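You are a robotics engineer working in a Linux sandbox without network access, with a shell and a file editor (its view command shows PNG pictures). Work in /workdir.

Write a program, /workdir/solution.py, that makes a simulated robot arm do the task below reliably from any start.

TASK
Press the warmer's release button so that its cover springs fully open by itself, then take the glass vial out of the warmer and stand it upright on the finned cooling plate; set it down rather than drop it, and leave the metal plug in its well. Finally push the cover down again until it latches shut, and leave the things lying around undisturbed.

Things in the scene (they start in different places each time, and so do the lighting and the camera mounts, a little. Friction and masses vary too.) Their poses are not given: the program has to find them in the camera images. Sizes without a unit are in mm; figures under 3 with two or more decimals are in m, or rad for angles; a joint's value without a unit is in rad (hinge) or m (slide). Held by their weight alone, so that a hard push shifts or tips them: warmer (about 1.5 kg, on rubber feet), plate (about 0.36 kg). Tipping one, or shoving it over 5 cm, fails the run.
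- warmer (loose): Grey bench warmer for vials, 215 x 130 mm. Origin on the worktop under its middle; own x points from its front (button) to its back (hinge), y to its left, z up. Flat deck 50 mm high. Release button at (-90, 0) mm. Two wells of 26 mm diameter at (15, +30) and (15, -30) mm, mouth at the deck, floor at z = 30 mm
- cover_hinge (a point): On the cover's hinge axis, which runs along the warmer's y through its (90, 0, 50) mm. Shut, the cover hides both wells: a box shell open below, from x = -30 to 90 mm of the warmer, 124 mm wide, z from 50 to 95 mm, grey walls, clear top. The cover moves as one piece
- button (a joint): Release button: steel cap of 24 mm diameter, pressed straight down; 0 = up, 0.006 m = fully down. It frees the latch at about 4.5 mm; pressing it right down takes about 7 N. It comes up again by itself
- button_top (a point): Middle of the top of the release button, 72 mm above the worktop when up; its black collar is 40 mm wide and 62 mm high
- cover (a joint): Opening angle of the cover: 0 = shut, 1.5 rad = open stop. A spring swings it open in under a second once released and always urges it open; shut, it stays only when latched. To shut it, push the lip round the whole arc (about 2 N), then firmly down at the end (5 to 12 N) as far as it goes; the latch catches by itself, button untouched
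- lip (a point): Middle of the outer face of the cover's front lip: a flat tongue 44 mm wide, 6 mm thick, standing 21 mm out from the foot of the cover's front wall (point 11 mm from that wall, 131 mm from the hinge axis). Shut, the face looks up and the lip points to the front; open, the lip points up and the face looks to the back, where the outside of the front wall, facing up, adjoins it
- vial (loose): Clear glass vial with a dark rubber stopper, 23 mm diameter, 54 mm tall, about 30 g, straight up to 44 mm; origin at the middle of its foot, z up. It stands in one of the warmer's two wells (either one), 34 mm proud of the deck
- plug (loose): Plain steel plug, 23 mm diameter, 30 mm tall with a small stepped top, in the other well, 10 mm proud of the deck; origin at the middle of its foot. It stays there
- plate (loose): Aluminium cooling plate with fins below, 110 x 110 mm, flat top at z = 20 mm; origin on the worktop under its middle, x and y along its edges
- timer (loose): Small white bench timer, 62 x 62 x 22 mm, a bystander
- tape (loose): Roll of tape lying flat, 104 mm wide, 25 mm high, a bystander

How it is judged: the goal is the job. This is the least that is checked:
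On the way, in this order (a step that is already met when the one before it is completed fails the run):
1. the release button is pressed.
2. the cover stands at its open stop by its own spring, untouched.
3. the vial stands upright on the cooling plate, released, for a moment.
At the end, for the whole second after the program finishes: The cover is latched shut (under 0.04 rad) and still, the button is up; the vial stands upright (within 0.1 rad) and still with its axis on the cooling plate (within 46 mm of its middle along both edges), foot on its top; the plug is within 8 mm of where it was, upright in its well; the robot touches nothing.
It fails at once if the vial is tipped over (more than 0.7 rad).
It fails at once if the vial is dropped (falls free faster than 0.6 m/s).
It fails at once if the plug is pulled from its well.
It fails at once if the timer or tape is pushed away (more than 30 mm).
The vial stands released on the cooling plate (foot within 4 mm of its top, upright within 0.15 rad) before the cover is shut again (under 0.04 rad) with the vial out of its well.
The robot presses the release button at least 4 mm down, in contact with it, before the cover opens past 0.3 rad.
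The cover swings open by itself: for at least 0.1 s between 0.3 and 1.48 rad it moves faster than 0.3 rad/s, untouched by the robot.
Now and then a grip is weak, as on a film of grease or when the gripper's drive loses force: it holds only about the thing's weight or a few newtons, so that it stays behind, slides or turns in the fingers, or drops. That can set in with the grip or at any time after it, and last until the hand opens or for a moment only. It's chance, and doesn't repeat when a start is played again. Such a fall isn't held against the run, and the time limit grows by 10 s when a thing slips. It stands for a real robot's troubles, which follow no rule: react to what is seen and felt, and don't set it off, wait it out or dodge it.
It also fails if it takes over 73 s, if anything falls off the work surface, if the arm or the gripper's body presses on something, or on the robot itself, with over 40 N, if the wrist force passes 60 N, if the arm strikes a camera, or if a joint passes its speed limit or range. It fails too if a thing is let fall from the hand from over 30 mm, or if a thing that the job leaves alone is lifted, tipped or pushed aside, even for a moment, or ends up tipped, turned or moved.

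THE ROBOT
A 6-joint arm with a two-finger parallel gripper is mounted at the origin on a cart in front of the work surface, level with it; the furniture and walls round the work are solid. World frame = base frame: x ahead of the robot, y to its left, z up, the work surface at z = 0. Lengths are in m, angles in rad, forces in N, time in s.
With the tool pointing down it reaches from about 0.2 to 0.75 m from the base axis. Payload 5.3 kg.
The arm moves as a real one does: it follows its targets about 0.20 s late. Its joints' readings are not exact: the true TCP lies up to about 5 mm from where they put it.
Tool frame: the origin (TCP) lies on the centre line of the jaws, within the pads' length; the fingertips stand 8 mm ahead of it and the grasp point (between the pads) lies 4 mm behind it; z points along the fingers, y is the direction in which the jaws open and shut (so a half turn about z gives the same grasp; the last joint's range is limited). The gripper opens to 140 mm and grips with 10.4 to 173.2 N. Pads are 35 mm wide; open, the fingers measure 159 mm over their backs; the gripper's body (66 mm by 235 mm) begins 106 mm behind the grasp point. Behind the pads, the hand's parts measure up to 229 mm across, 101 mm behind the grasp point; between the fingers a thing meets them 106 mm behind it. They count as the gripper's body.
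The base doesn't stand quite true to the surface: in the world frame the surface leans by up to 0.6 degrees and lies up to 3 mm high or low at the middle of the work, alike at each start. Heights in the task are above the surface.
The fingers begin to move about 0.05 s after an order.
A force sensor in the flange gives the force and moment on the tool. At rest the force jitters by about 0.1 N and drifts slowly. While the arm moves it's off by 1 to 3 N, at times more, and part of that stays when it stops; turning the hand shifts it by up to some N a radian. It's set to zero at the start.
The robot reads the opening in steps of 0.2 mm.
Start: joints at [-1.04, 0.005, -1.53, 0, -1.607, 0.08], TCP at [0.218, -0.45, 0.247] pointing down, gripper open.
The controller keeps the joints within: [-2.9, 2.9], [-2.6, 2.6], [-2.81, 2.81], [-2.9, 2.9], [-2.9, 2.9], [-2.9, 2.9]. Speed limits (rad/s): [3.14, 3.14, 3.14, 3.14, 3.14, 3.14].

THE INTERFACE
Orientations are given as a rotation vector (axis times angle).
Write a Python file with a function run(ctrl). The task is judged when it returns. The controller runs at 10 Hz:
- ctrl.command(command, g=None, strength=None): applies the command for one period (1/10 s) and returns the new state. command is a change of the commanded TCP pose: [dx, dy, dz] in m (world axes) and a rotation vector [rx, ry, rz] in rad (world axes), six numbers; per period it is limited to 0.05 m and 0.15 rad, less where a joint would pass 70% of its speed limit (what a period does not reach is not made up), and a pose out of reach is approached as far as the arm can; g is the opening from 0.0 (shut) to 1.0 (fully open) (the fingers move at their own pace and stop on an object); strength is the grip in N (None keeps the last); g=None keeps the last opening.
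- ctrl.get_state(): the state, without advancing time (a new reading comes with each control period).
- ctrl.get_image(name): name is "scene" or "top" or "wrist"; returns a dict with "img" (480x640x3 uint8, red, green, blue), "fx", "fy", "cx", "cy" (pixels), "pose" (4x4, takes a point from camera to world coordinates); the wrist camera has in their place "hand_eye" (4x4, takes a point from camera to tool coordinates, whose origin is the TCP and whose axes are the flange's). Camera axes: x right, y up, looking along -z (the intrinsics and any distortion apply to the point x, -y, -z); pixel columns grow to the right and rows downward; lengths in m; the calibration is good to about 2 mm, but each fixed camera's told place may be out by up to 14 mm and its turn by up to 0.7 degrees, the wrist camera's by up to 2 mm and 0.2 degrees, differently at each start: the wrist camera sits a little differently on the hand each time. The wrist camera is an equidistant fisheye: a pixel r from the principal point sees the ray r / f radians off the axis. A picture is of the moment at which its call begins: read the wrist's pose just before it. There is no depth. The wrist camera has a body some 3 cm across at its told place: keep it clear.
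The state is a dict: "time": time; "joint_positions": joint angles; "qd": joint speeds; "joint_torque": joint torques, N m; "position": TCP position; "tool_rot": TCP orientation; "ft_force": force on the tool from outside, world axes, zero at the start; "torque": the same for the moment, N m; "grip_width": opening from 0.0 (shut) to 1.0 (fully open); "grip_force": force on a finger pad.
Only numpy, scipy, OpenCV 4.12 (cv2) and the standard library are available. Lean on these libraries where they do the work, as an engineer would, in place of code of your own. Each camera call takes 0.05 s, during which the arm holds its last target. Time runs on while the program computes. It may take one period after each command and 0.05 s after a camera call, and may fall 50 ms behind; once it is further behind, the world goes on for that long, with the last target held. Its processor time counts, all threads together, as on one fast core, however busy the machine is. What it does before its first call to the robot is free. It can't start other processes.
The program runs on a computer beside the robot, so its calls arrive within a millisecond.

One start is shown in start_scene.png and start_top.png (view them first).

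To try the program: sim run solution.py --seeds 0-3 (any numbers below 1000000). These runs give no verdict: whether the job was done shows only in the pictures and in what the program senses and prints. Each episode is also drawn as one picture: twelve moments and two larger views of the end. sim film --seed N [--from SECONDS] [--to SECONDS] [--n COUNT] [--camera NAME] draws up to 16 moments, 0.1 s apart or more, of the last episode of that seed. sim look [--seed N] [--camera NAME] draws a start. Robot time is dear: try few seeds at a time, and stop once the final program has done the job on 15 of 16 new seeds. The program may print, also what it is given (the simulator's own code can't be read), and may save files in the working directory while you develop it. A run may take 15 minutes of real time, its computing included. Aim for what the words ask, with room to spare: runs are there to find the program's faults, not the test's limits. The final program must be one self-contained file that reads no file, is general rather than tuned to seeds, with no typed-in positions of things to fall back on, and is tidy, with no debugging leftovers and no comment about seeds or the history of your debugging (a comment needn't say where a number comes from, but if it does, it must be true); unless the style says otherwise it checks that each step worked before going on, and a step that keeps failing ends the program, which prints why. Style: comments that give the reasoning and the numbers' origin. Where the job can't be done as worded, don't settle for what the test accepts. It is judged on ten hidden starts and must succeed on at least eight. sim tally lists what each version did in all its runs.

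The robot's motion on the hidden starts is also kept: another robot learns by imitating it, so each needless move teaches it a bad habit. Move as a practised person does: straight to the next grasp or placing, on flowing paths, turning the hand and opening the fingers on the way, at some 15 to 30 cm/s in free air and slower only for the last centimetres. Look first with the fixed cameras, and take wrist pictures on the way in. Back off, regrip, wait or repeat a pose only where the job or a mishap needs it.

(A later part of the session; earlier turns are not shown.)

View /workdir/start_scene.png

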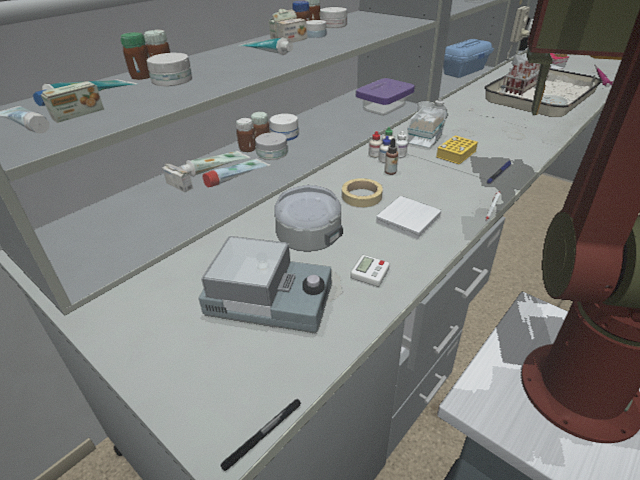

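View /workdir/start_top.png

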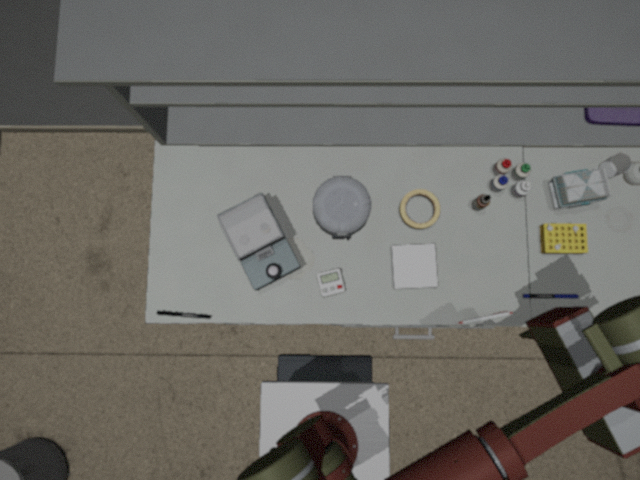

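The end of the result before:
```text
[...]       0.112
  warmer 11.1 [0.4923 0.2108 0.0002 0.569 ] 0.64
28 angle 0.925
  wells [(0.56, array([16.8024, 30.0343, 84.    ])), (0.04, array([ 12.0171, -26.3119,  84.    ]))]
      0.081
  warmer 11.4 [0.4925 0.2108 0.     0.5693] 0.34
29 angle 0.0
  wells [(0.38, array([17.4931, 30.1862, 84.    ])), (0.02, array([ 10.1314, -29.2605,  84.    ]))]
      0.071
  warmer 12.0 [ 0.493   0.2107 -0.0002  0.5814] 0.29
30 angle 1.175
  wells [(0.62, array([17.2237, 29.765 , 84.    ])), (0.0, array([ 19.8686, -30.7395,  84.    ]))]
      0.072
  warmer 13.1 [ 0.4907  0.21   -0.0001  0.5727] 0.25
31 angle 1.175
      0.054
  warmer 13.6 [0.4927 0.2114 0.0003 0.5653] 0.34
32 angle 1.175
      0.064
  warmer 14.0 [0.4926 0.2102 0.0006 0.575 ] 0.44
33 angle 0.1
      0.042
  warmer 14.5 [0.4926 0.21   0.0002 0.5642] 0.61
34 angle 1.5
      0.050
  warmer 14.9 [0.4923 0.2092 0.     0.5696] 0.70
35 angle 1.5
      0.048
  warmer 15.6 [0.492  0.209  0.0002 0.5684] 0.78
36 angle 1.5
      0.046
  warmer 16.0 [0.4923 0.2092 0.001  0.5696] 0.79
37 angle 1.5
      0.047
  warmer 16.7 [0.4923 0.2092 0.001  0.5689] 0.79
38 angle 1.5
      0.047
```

```bash
cd /workdir; python3 - <<'E'
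import re
t=open('solution.py').read()
def sub(a,b):
    global t
    assert t.count(a)==1,a
    t=t.replace(a,b)
def between(a,b,new):
    global t
    i=t.index(a);j=t.index(b,i);t=t[:i]+new+t[j:]
between('def find_plate(','# ---------------------------------------------------------------- the arm','''def plate_candidates(top, warmer):
    """The likeliest few squares in the top picture, best first, for the wrist camera to confirm."""
    yaws = np.arange(0, np.pi / 2, np.pi / 48)
    scores, grid = square_scores(top, BENCH_MIDDLE, BENCH_HALF, 0.0025, yaws)
    found, taken, apart = [], warmer, 0.13      # the cover's top is nearly square too
    for _ in range(3):
        scores[:, np.linalg.norm(grid[..., :2] - taken[:2], axis=-1) < apart] = -1
        taken, apart = best_square(scores, grid, yaws)[0], 0.04
        found.append(taken)
    return found


def cover_angle(view, warmer):
    """The opening angle whose edges the picture bears out best. Points with no edge under them
    count against an angle, and points out of the picture don't count."""
    angles = np.arange(0, OPEN_ANGLE + 0.01, 0.025)
    return angles[np.argmax([np.sum(edge_support(view, to_world(warmer, cover_edges(a))) - 0.55) for a in angles])]


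''')
between('def edge_support(','def fit_edges','''def edge_support(view, edges):
    """For each edge point in view, how well the picture bears it out: 0 (no contrast) to 1."""
    _, _, seen, contrast = edge_profiles(view, edges, np.linspace(-1, 1, 3))
    contrast = contrast.max(1)[seen] ** 2
    return contrast / (contrast + 8.0 ** 2)


''')
between('def cover_edges(','def warmer_edges','''def outline(corners, count=14):
    return np.vstack([line(corners[i - 1], corners[i], count) for i in range(len(corners))])


def cover_edges(angle):
    """The rim of the cover's top; once that is turned away from a camera above, the front wall
    and the lower rims of the side walls."""
    if angle < 0.8:
        return outline([on_cover(angle, u, y, 45) for u, y in ((0, 62), (120, 62), (120, -62), (0, -62))])
    front = outline([on_cover(angle, 120, y, v) for y, v in ((62, 0), (62, 45), (-62, 45), (-62, 0))])
    return np.vstack([front] + [line(on_cover(angle, 0, y, 0), on_cover(angle, 120, y, 0)) for y in (-60, 60)])


''')
sub("np.vstack(edges + [line(block[i - 1], block[i], 18) for i in range(4)])","np.vstack(edges + [outline(block, 18)])")
sub("np.vstack([line(corners[i - 1], corners[i]) for i in range(4)])","outline(corners)")
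sub("outline = warmer_edges(np.array([0.0, 0.0, 1000.0]), shut=True)[56:]","edges = warmer_edges(np.array([0.0, 0.0, 1000.0]), shut=True)")
sub("edge_support(top, to_world(pose, outline)) for","edge_support(top, to_world(pose, edges)).sum() / len(edges) for")
sub('''top, scene = View(ctrl.get_image("top")), View(ctrl.get_image("scene"))''','''top = View(ctrl.get_image("top"))''')
sub("self.plate = find_plate(top, scene, self.warmer)","self.squares = plate_candidates(top, self.warmer)\n        self.plate = None")
sub("self.warmer_seen = self.plate_seen = self.mount_known","self.warmer_seen = self.mount_known")
sub('self.warmer, self.plate)','self.warmer, self.squares[0])')
between("    def track_plate(","    def find_vial_in_well",'''    def track_plate(self, view):
        """Refine the plate's pose; until it is known, try the top camera's candidates in turn."""
        for guess in self.squares if self.plate is None else [self.plate]:
            if view.sees(view.project(to_world(guess, plate_edges()[:, 0]))).mean() < 0.8:
                continue
            if self.plate is None:
                yaws = guess[3] + np.array([-0.05, 0.0, 0.05])
                guess, score = best_square(*square_scores(view, guess[:2], (0.04, 0.04), 0.002, yaws), yaws)
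                print("  square", score)
                if score < 0.55:
                    continue
            pose, share = fit_edges(view, lambda p: to_world(p, plate_edges()), guess, (0.004, 0.004, 0.003, 0.05))
            print("  plate %.1f" % self.arm.state["time"], pose, "%.2f" % share)
            if share > 0.7:
                self.plate = pose
                return

''')
sub("if not self.plate_seen or np","if self.plate is None or np")
sub("roll=-lean","roll=lean")
open('solution.py','w').write(t)
E
python3 dev/t2.py | grep -E "angle|square"
```

```text
  square 0.91757417
8 angle 0.07500000000000001
9 angle 0.025
10 angle 0.0
11 angle 0.0
12 angle 0.0
13 angle 0.0
14 angle 0.0
15 angle 0.0
16 angle 0.025
17 angle 0.025
18 angle 1.475
19 angle 1.4000000000000001
20 angle 1.475
21 angle 1.5
22 angle 1.5
23 angle 1.5
24 angle 1.5
27 angle 1.5
28 angle 1.5
29 angle 0.0
30 angle 0.05
31 angle 0.025
32 angle 0.05
33 angle 1.5
34 angle 1.5
35 angle 1.5
36 angle 1.5
37 angle 1.5
38 angle 1.5
```

```bash
cd /workdir; cat > dev/go.sh <<'E'
cat solution.py dev/rec.py > dev/cur.py; sim run dev/cur.py --seeds $1
E
sh dev/go.sh 1,14
```

```text
seed 1: ran (20.58 s, 0.28 s of it while the program computed)
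  peaks (forces smoothed over 0.04 s; joint_speed as a share of its limit): {'wrist_N': 16.72, 'joint_speed': 0.22}
  printed:
    top [0.4828 0.3184 0.     0.8292] [ 0.44   -0.2725  0.      1.1126]
      square 0.9068979
      plate 0.6 [ 0.4509 -0.2859 -0.0044  1.1266] 0.98
      plate 1.7 [ 0.4468 -0.2865 -0.005   1.1292] 0.50
      plate 2.0 [ 0.4453 -0.2922 -0.0049  1.1332] 0.41
    mount [-0.2179 -1.1631] 0.8
      warmer 3.4 [0.494  0.2968 0.006  0.7916] 0.47
      warmer 3.8 [0.4921 0.301  0.0004 0.8199] 0.69
      warmer 4.1 [ 0.4916  0.3016 -0.0018  0.825 ] 0.75
    touch 0.07172999846169464 0.07019804522561426 [-89.8696   0.0426  72.932 ]
    pressed 0.0053651819047304955 5.750364133239637
    angle 1.425
      warmer 6.4 [ 0.4911  0.3013 -0.0021  0.8246] 0.72
      wells [(0.14, array([13.7601, 25.4489, 84.    ])), (0.36, array([ 15.0554, -28.5869,  84.    ]))]
    angle 1.475
      warmer 6.5 [ 0.4911  0.3013 -0.0023  0.826 ] 0.82
      wells [(0.12, array([13.7535, 25.4507, 84.    ])), (0.36, array([ 14.6898, -28.9259,  84.    ]))]
    angle 1.5
      warmer 6.8 [ 0.491   0.3012 -0.0019  0.8233] 0.73
      wells [(0.12, array([14.8122, 25.0538, 84.    ])), (0.37, array([ 16.1001, -28.9803,  84.    ]))]
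    angle 1.5
      warmer 7.0 [ 0.4911  0.3014 -0.0002  0.8236] 0.49
      wells [(0.11, array([12.3077, 33.6403, 84.    ])), (0.2, array([ 15.6798, -30.7334,  84.    ]))]
    angle 1.5
      warmer 7.3 [ 0.4911  0.3016 -0.0012  0.8275] 0.32
      wells [(0.02, array([19.1591, 27.7192, 84.    ])), (0.43, array([ 16.4132, -30.0537,  84.    ]))]
    at vial [ 0.0003 -0.0002  0.0283] [-0.6812  9.1342  0.2201]
    grip 0.022374055595153246 25.001830458641052 [-0.7727  8.6422  5.2726]
      plate 9.4 [ 0.4509 -0.2859 -0.0044  1.1266] 0.00
      plate 10.5 [ 0.4525 -0.2789 -0.0048  1.1362] 0.68
      plate 10.8 [ 0.4509 -0.2859 -0.0044  1.1266] 0.04
      plate 11.2 [ 0.4488 -0.2852 -0.004   1.1308] 0.71
      plate 11.5 [ 0.4452 -0.292  -0.0034  1.1275] 0.39
    down True 0.04648674787166792 0.041008759326851496 0.022374055595153246
    angle 1.5
      warmer 16.0 [ 0.4911  0.3005 -0.0011  0.828 ] 0.70
    angle 1.5
      warmer 16.4 [ 0.4911  0.3004 -0.0012  0.8255] 0.86
    latch True [-44.1649  -0.3047  65.4478] [-3.2547  2.134  20.866 ]
    angle 0.025
    /workdir/data/run_2189168.pk
seed 14: stopped at 5.80 s: the program stopped with an error, or used up its computing time (5.8 s, 0.25 s of it while the program computed)
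  peaks (forces smoothed over 0.04 s; joint_speed as a share of its limit): {'wrist_N': 6.38, 'joint_speed': 0.2}
  printed:
    Traceback (most recent call last):
      File "/workdir/dev/cur.py", line 611, in run
        try: _run(r)
             ~~~~^^^
      File "/workdir/dev/cur.py", line 594, in run
        job.move_vial()
        ~~~~~~~~~~~~~^^
      File "/workdir/dev/cur.py", line 535, in move_vial
        arm.move(lambda: [hand(self.vial + [0, 0, z], heading, JAW_OPENING) for z in (0.1, 0.06, 0.025)],
        ~~~~~~~~^^^^^^^^^^^^^^^^^^^^^^^^^^^^^^^^^^^^^^^^^^^^^^^^^^^^^^^^^^^^^^^^^^^^^^^^^^^^^^^^^^^^^^^^^
      File "/workdir/dev/cur.py", line 353, in move
        points = np.vstack([self.target, route()])
                                         ~~~~~^^
      File "/workdir/dev/cur.py", line 535, in <lambda>
        arm.move(lambda: [hand(self.vial + [0, 0, z], heading, JAW_OPENING) for z in (0.1, 0.06, 0.025)],
                               ~~~~~~~~~~^~~~~~~~~~~
    TypeError: unsupported operand type(s) for +: 'NoneType' and 'list'
    top [0.5027 0.2266 0.     0.7692] [ 0.4475 -0.2625  0.      1.2435]
      square 0.6376845
      plate 0.6 [ 0.4471 -0.2721 -0.0038  1.2349] 0.93
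      plate 1.6 [ 0.4458 -0.274  -0.007   1.2405] 0.96
      plate 2.0 [ 0.4449 -0.2757 -0.0063  1.2443] 0.98
      plate 2.4 [ 0.4441 -0.2773 -0.0056  1.2464] 1.00
    mount [-0.2968  0.5749] 0.925
      warmer 3.4 [ 0.5047  0.2108 -0.0005  0.7566] 0.58
      warmer 3.8 [ 0.5032  0.2119 -0.0057  0.7651] 0.58
      warmer 4.1 [ 0.5021  0.2106 -0.0068  0.7694] 0.49
    touch 0.07240063407467896 0.06626006943350257 [-89.7168  -0.4685  77.5406]
    pressed 0.005010630251848558 7.328104360352321
    angle 0.125
      warmer 5.8 [ 0.5033  0.2106 -0.0018  0.7568] 0.42
      wells [(0.07, array([15.3177, 31.7746, 84.    ])), (0.01, array([ 14.8998, -25.0513,  84.    ]))]
    /workdir/data/run_2188771.pk
seed 1 drawn, picture: /workdir/pics/film_4_1.png
seed 14 drawn, picture: /workdir/pics/film_4_14.png
2 run
```

```bash
cd /workdir; python3 dev/mont.py data/run_2188771.pk; mv m.png m2.png; python3 dev/mont.py data/run_2189168.pk
```

View /workdir/pics/film_4_1.png

View /workdir/m.png

View /workdir/m2.png

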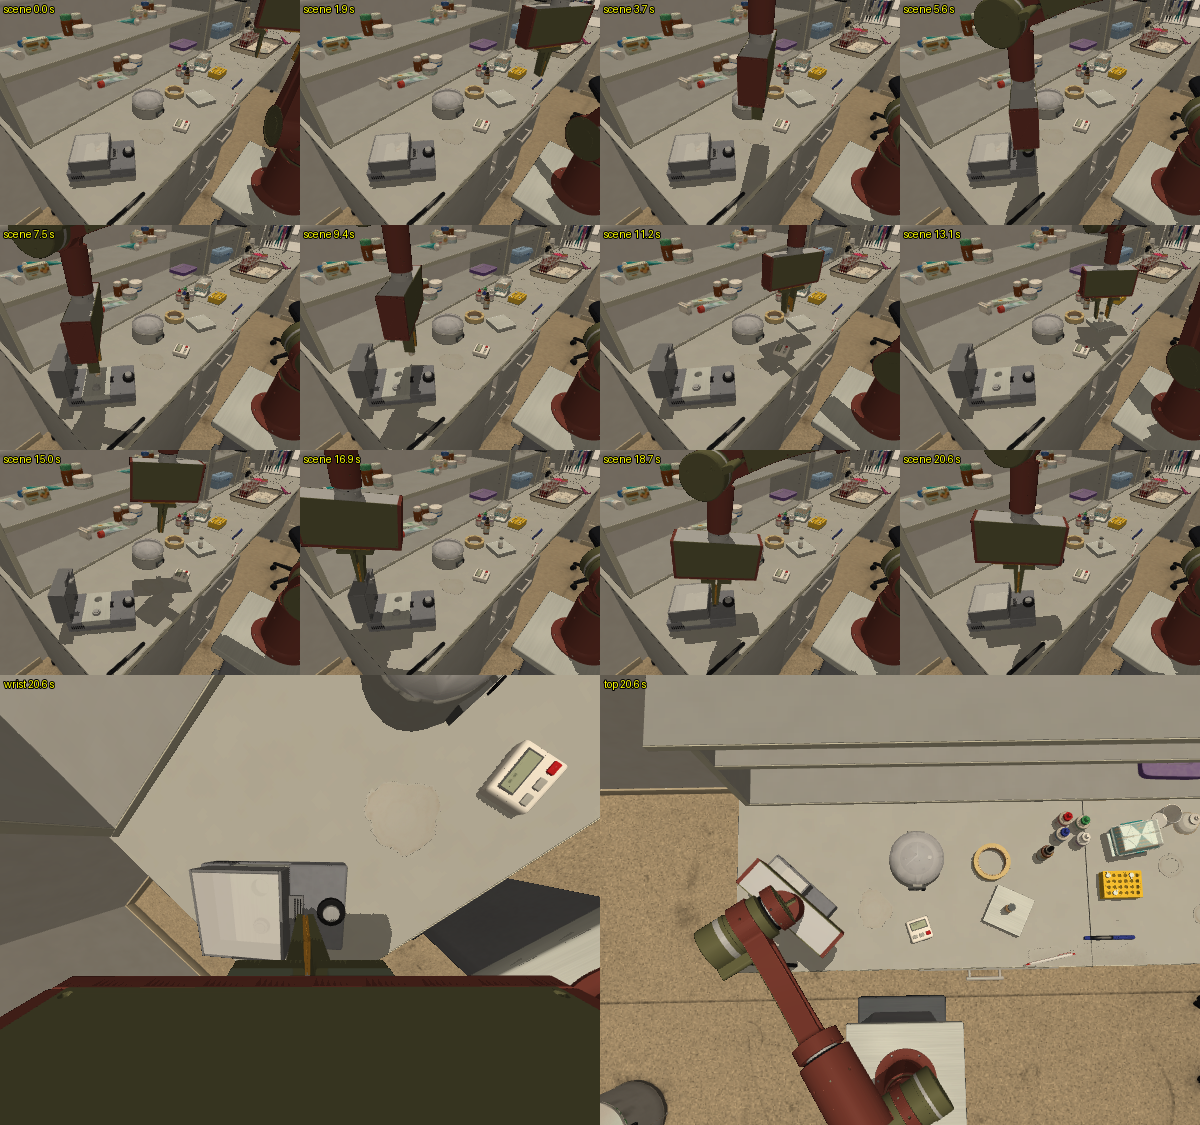

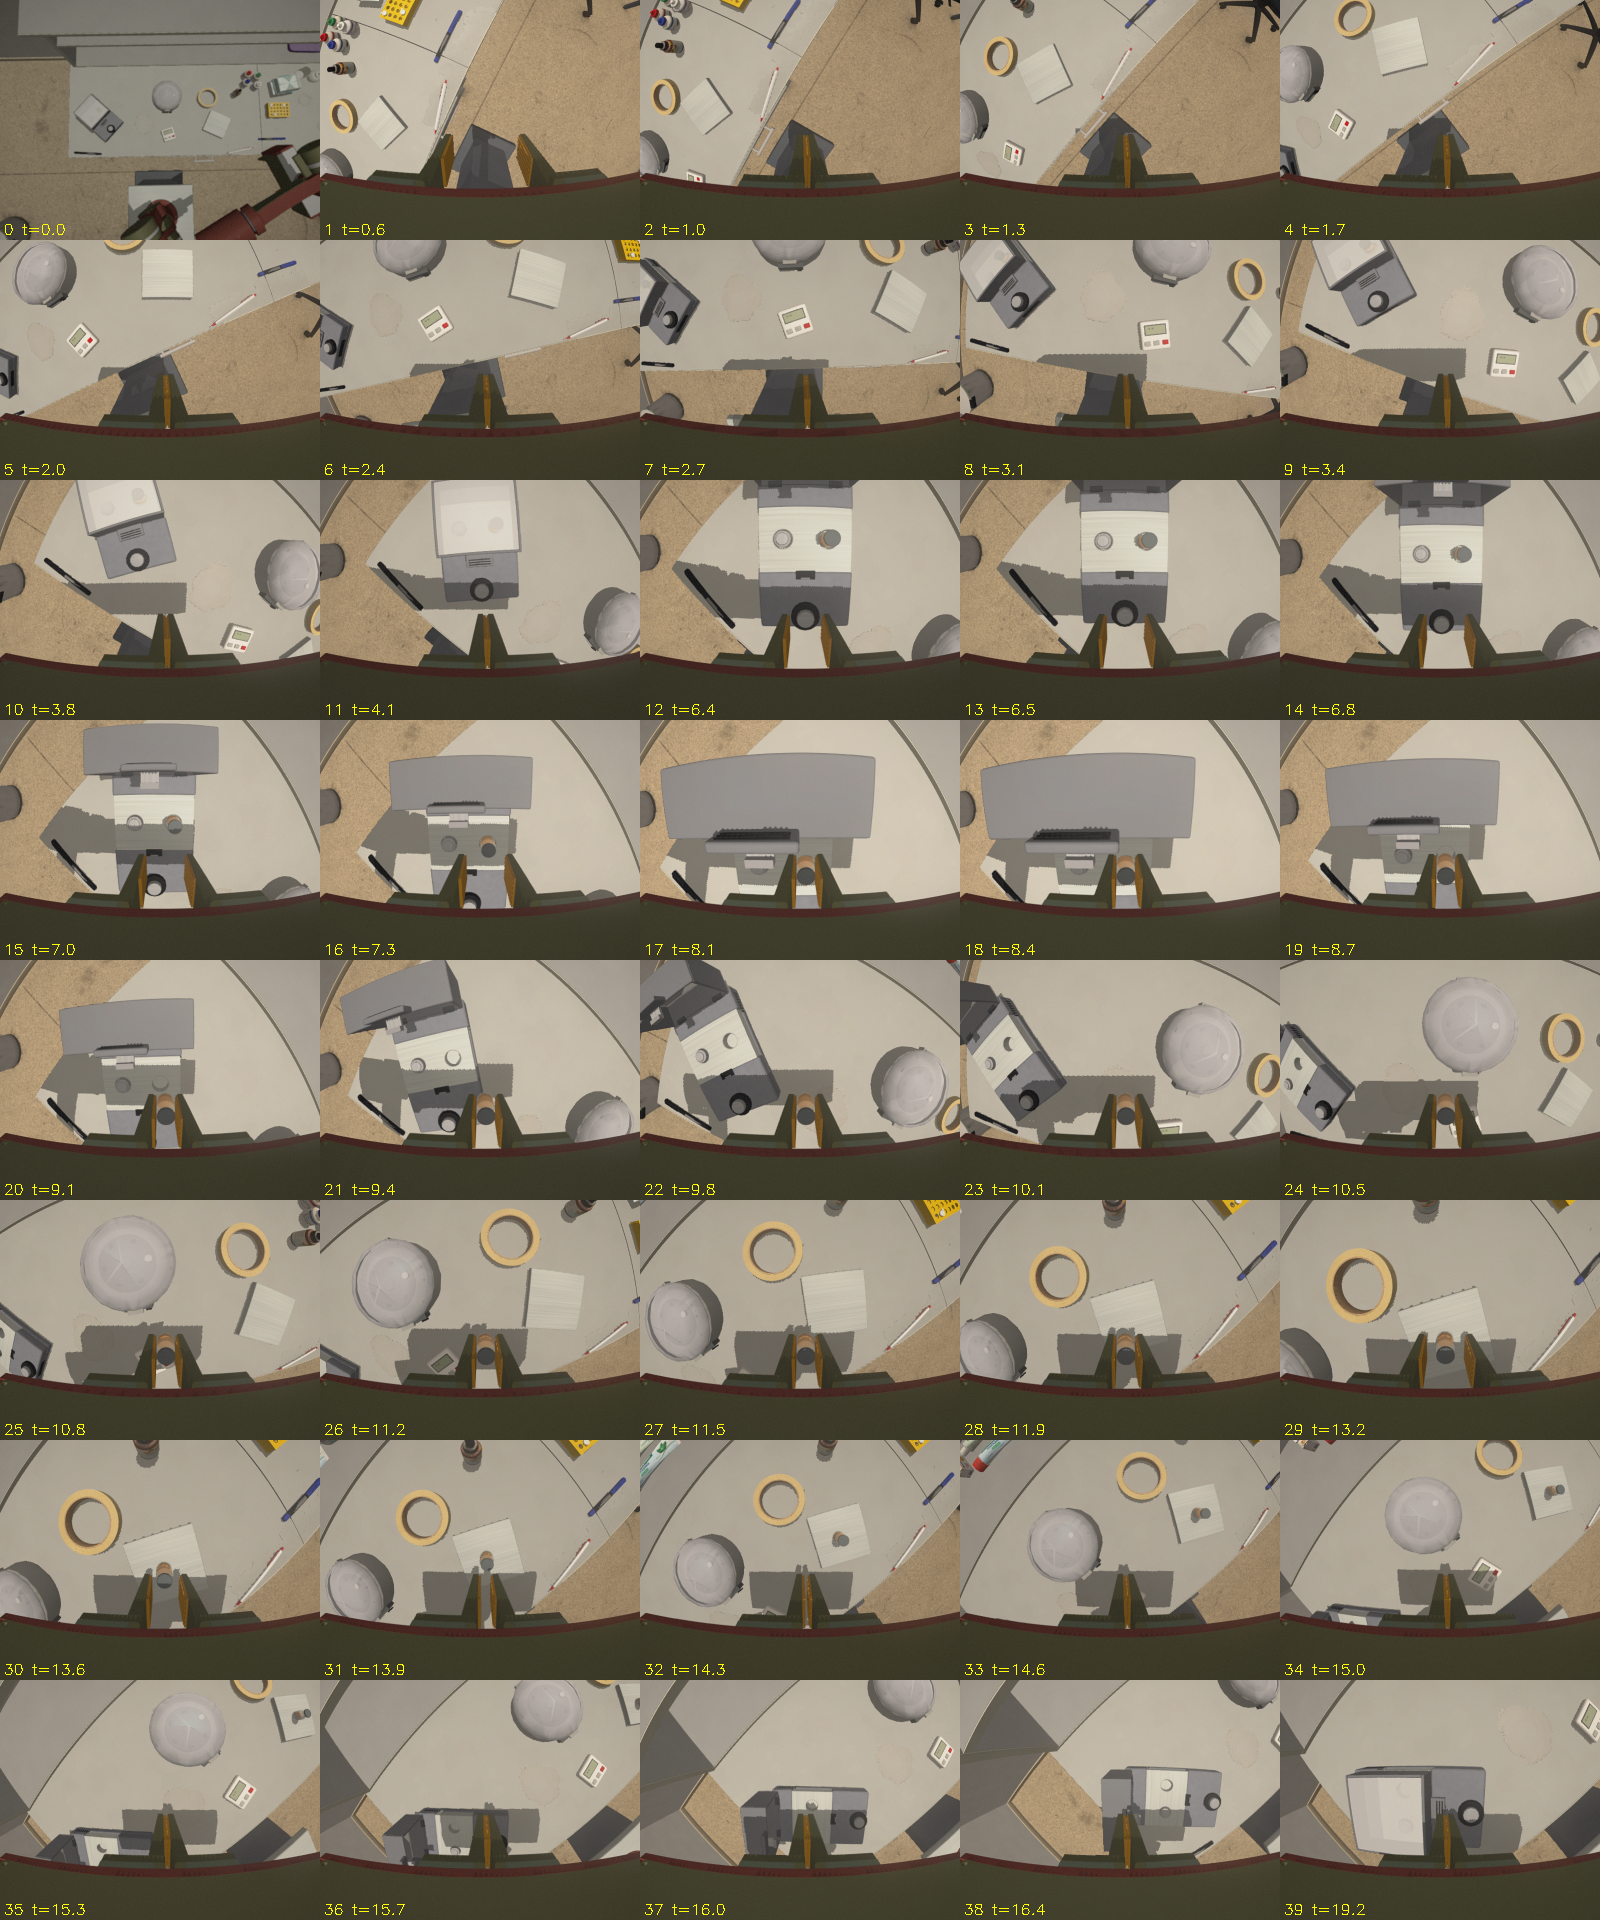

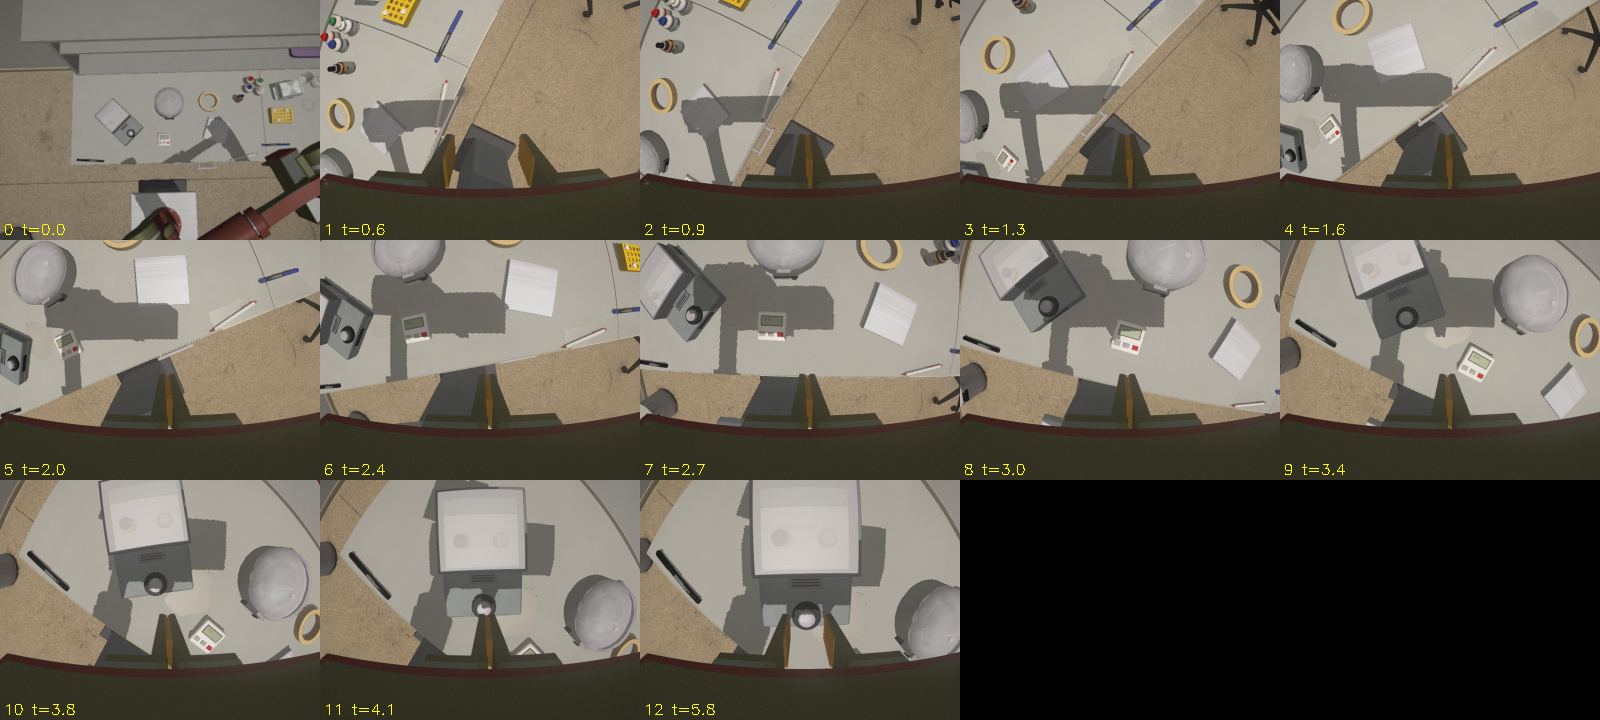

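```bash
cd /workdir; cat > dev/log.py <<'E'
import pickle,sys,numpy as np
from scipy.spatial.transform import Rotation as R
log,shots=pickle.load(open(sys.argv[1],'rb'))
np.set_printoptions(precision=1,suppress=True,linewidth=200,floatmode='fixed')
p=shots[0][1]['position'].copy()
rs=eval(sys.argv[2])
for d,g,s,st in log:
    p=p+d[:3]
    if any(a<=st['time']<=b for a,b in rs):print('%.2f'%st['time'],p*1e3,st['position']*1e3,st['ft_force'],'g %.1f %.1f %.1f'%(g*140,st['grip_width']*140,st['grip_force']))
E
python3 dev/log.py data/run_2188771.pk "[(4.2,6)]"; echo; python3 dev/log.py data/run_2189168.pk "[(4.4,6.1),(7.5,8.6),(11.9,13.2),(16.5,20)]"
cat > dev/ov.py <<'E'
import sys,pickle;sys.path.insert(0,'.')
from solution import *
out=[]
for f,i,pose in(('data/run_2188771.pk',10,[0.5032,0.2119,-0.0057,0.7651]),('data/run_2188771.pk',11,[0.5021,0.2106,-0.0068,0.7694]),('data/run_2189168.pk',10,[0.4921,0.301,0.0004,0.8199]),('data/run_2189168.pk',11,[0.4916,0.3016,-0.0018,0.825])):
    log,shots=pickle.load(open(f,'rb'));n,st,im=shots[i];v=WristView(im,st,np.array([0,-.0006 if '71.' in f else .0011,0]));pose=np.array(pose)
    a=cv2.resize(im['img'][:290,180:440,::-1].copy(),None,fx=3,fy=3,interpolation=cv2.INTER_CUBIC)
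    for p in v.project(to_world(pose,warmer_edges(to_local(pose,v.eye),True))[:,0]): cv2.circle(a,(round((p[0]-180)*3+1),round(p[1]*3+1)),1,(0,0,255),-1)
    out.append(a)
cv2.imwrite('m.png',np.vstack([np.hstack(out[:2]),np.hstack(out[2:])]))
E
python3 dev/ov.py
```

View /workdir/m.png

```text
4.25 [438.3 149.6  92.2] [440.9 149.9 127.2] [0.2 0.9 1.7] g 0.0 0.4 0.0
4.35 [438.3 149.6  82.7] [440.5 150.0 111.4] [ 1.4  1.4 -1.2] g 0.0 0.4 0.0
4.45 [438.3 149.6  79.3] [439.9 149.8  97.0] [ 1.3  1.2 -1.0] g 0.0 0.4 0.0
4.55 [438.3 149.6  78.1] [439.2 149.5  87.5] [ 1.0  0.8 -0.8] g 0.0 0.4 0.0
4.65 [438.3 149.6  76.9] [438.9 149.4  82.5] [ 0.9  0.7 -0.4] g 0.0 0.4 0.0
4.75 [438.3 149.6  75.7] [438.8 149.4  79.8] [0.7 0.6 1.7] g 0.0 0.4 0.9
4.85 [438.3 149.6  74.2] [438.8 149.4  78.3] [ 0.1 -0.2  4.6] g 0.0 0.4 2.1
4.95 [438.3 149.6  74.2] [438.8 149.4  76.8] [ 0.0 -0.1  5.1] g 0.0 0.4 2.6
5.05 [438.3 149.6  74.2] [438.8 149.4  75.9] [ 0.0 -0.2  6.3] g 0.0 0.4 2.9
5.15 [438.3 149.6  74.2] [438.7 149.4  75.5] [-0.1 -0.1  6.5] g 0.0 0.4 3.0
5.25 [438.3 149.6  74.2] [438.7 149.4  75.4] [-0.1 -0.0  6.7] g 0.0 0.4 3.1
5.35 [438.3 149.6  77.2] [438.7 149.4  75.4] [-0.2 -0.1  6.2] g 0.3 0.4 2.9
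5.45 [438.3 149.5  86.2] [438.8 149.4  75.4] [ 2.6 -0.7  6.0] g 4.5 2.9 2.9
5.55 [438.3 149.5 100.8] [438.3 149.1  76.3] [ 3.5 -0.5  1.7] g 19.7 10.9 1.6
5.65 [438.3 149.5 112.7] [436.1 148.2  84.2] [ 0.4  0.4 -2.3] g 37.9 25.0 0.0
5.75 [438.3 149.5 117.3] [436.9 148.6  97.0] [0.9 0.8 0.5] g 46.0 41.0 0.0

4.48 [430.4 235.7 104.7] [432.1 236.6 138.0] [0.3 9.7 2.6] g 0.0 0.4 0.0
4.58 [430.5 235.6  91.6] [432.5 236.9 122.6] [-0.0  8.6  1.0] g 0.0 0.4 0.0
4.68 [430.5 235.6  84.5] [431.9 236.5 107.2] [ 0.1  8.8 -0.7] g 0.0 0.4 0.0
4.78 [430.5 235.5  83.2] [431.2 236.1  95.4] [-0.2  8.9 -1.0] g 0.0 0.4 0.0
4.88 [430.5 235.5  82.0] [430.8 235.8  88.6] [-0.3  8.7 -0.3] g 0.0 0.4 0.0
4.98 [430.5 235.5  80.8] [430.7 235.7  85.2] [-0.8  8.2  0.5] g 0.0 0.4 0.0
5.08 [430.5 235.5  79.6] [430.7 235.7  83.2] [-0.6  9.4  0.4] g 0.0 0.4 0.0
5.18 [430.5 235.5  78.4] [430.6 235.7  81.6] [-0.4  9.3  1.0] g 0.0 0.4 0.0
5.28 [430.5 235.5  77.2] [430.6 235.6  80.3] [-0.5  9.3  0.3] g 0.0 0.4 0.0
5.38 [430.5 235.5  76.0] [430.6 235.6  79.1] [-1.2  8.7  4.2] g 0.0 0.4 1.7
5.48 [430.5 235.5  74.2] [430.6 235.6  78.0] [-1.6  8.8  4.7] g 0.0 0.4 2.1
5.58 [430.5 235.5  73.5] [430.5 235.6  76.6] [-1.8  8.6  5.8] g 0.0 0.4 2.6
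5.68 [430.5 235.5  73.5] [430.5 235.6  75.4] [-2.0  8.5  6.3] g 0.0 0.4 3.0
5.78 [430.5 235.5  73.5] [430.5 235.6  74.8] [-1.1  8.7  3.1] g 0.0 0.4 1.3
5.88 [430.5 235.5  73.5] [430.5 235.6  74.4] [-1.8  8.6  6.1] g 0.0 0.4 2.8
5.98 [430.5 235.5  76.5] [430.5 235.6  74.4] [-2.0  8.4  6.3] g 0.2 0.4 2.8
6.08 [430.5 235.5  85.5] [430.6 235.6  74.4] [0.8 8.4 6.0] g 3.1 2.2 2.8
7.53 [522.3 292.9  62.9] [523.9 294.2  91.8] [-0.1  9.1 -0.2] g 46.0 46.1 0.0
7.63 [522.3 292.9  60.9] [523.3 293.5  77.0] [-0.4  8.9 -1.1] g 46.0 46.1 0.0
7.73 [522.3 292.9  60.9] [522.7 292.9  68.1] [-0.5  8.9  0.1] g 46.0 46.1 0.0
7.83 [522.3 292.9  60.9] [522.6 292.8  64.1] [-0.7  9.1  0.2] g 46.0 46.1 0.0
7.93 [522.3 292.9  60.9] [522.6 292.8  62.6] [-0.2  8.9  0.5] g 0.0 39.4 0.0
8.03 [522.3 292.9  60.9] [522.6 292.8  62.2] [-0.7  8.8  3.3] g 0.0 22.4 25.0
8.13 [522.3 292.9  60.9] [522.7 292.8  62.1] [-0.8  8.6  5.3] g 0.0 22.4 25.0
8.28 [522.3 292.9  63.9] [522.8 292.9  62.1] [-1.0  8.5  6.6] g 0.0 22.4 25.0
8.38 [522.3 292.9  72.9] [522.8 292.9  62.1] [-0.9  8.5  6.7] g 0.0 22.4 25.0
8.53 [522.3 292.9  97.4] [521.4 291.9  63.4] [ 5.1  8.3 -3.8] g 0.0 22.4 25.0
12.03 [ 448.8 -285.2   68.2] [ 451.8 -284.9  103.8] [2.3 0.9 2.3] g 0.0 22.4 25.0
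12.13 [ 448.8 -285.2   58.1] [ 451.4 -285.8   88.1] [ 1.5  1.6 -0.8] g 0.0 22.4 25.0
12.23 [ 448.8 -285.2   54.0] [ 450.5 -285.7   72.9] [ 1.0  2.3 -0.8] g 0.0 22.4 25.0
12.33 [ 448.8 -285.2   52.8] [ 449.7 -285.4   62.7] [ 1.9  1.0 -1.1] g 0.0 22.4 25.0
12.43 [ 448.8 -285.2   51.6] [ 449.4 -285.3   57.3] [ 1.3  1.1 -0.0] g 0.0 22.4 25.0
12.53 [ 448.8 -285.2   50.4] [ 449.3 -285.4   54.5] [0.7 3.0 8.6] g 0.0 22.4 25.0
12.63 [ 448.8 -285.2   54.5] [ 450.2 -285.9   54.4] [ 0.3  2.6 13.0] g 0.0 22.4 25.0
12.73 [ 448.8 -285.2   54.5] [ 450.0 -285.7   54.2] [0.6 1.8 1.0] g 46.0 28.8 0.0
12.83 [ 448.8 -285.2   54.5] [ 450.0 -285.7   54.2] [1.0 1.9 0.5] g 46.0 43.6 0.0
12.93 [ 448.8 -285.2   54.5] [ 450.0 -285.7   54.2] [1.0 2.1 0.3] g 46.0 45.6 0.0
13.03 [ 448.8 -285.2   54.5] [ 450.0 -285.7   54.2] [1.3 2.0 0.6] g 46.0 45.9 0.0
13.13 [ 448.8 -285.2   57.6] [ 450.0 -285.7   54.2] [1.2 1.6 0.9] g 46.0 46.1 0.0
16.53 [564.4 380.1 204.0] [561.8 371.9 227.8] [0.9 2.6 1.3] g 0.0 0.4 0.0
16.63 [561.7 377.0 190.9] [565.3 378.0 220.7] [2.1 2.6 2.2] g 0.0 0.4 0.0
16.73 [559.2 374.3 185.3] [564.8 378.4 207.5] [1.7 2.3 0.7] g 0.0 0.4 0.0
16.83 [553.1 367.7 184.9] [561.6 376.1 192.4] [ 2.4  2.4 -2.4] g 0.0 0.4 0.0
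16.93 [543.2 356.9 184.8] [556.3 372.2 184.2] [3.5 2.5 1.0] g 0.0 0.4 0.8
17.03 [532.4 345.2 183.4] [549.1 366.4 182.4] [4.4 2.4 0.9] g 0.0 0.4 0.8
17.13 [521.8 333.7 179.9] [540.0 357.2 181.1] [ 2.8  3.7 -0.6] g 0.0 0.4 0.9
17.23 [511.6 322.6 174.6] [530.1 346.6 179.1] [ 3.1  3.1 -0.7] g 0.0 0.4 0.9
17.33 [501.9 312.1 167.4] [520.2 335.4 175.6] [ 2.3  2.8 -1.2] g 0.0 0.4 0.9
17.43 [492.9 302.4 158.4] [510.5 324.4 170.4] [2.4 3.2 0.2] g 0.0 0.4 0.8
17.53 [484.8 293.6 147.9] [501.3 313.9 163.4] [3.2 3.9 0.5] g 0.0 0.4 0.8
17.63 [477.6 285.8 135.9] [492.7 304.1 154.6] [2.1 3.1 0.8] g 0.0 0.4 0.8
17.73 [471.5 279.2 122.7] [484.9 295.1 144.2] [2.8 3.9 1.3] g 0.0 0.4 0.8
17.83 [466.5 273.8 108.5] [478.1 287.2 132.4] [2.3 3.6 1.5] g 0.0 0.4 0.8
17.93 [462.7 269.7  93.5] [472.3 280.5 119.4] [2.3 4.1 1.6] g 0.0 0.4 0.9
18.03 [460.5 267.3  79.6] [467.4 274.8 105.4] [1.5 2.6 2.0] g 0.0 0.4 0.7
18.13 [459.5 266.2  71.3] [463.9 270.6  91.5] [1.4 2.9 1.4] g 0.0 0.4 0.7
18.23 [459.3 265.9  68.9] [461.4 268.1  80.3] [1.8 1.7 1.4] g 0.0 0.4 0.7
18.33 [459.3 265.9  67.7] [460.9 267.4  74.9] [ 0.6  2.2 11.5] g 0.0 0.4 5.7
18.43 [459.3 265.9  66.5] [460.7 267.1  72.2] [-3.3  2.1 20.9] g 0.0 0.4 10.8
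18.53 [459.3 265.9  72.2] [459.6 265.8  69.4] [0.8 1.3 0.3] g 0.0 0.4 0.0
18.63 [458.8 265.4  75.1] [459.5 265.4  69.2] [ 0.9  1.1 -0.6] g 0.0 0.4 0.0
18.73 [457.3 263.8  83.8] [459.7 265.8  70.8] [ 2.6  1.7 -0.1] g 0.0 0.4 0.0
18.83 [454.9 261.2  98.4] [456.7 263.4  74.9] [ 0.4  1.4 -1.6] g 0.0 0.4 0.0
18.93 [452.6 258.7 112.5] [455.2 261.7  85.5] [ 1.3  0.8 -0.5] g 0.0 0.4 0.0
19.03 [451.2 257.2 120.8] [454.3 260.2  99.3] [0.6 1.2 0.4] g 0.0 0.4 0.0
19.13 [450.8 256.8 123.3] [453.2 258.7 111.1] [0.9 0.5 0.5] g 0.0 0.4 0.0
19.23 [450.8 256.8 123.3] [452.2 257.6 118.5] [1.7 0.7 0.4] g 0.0 0.4 0.0
```

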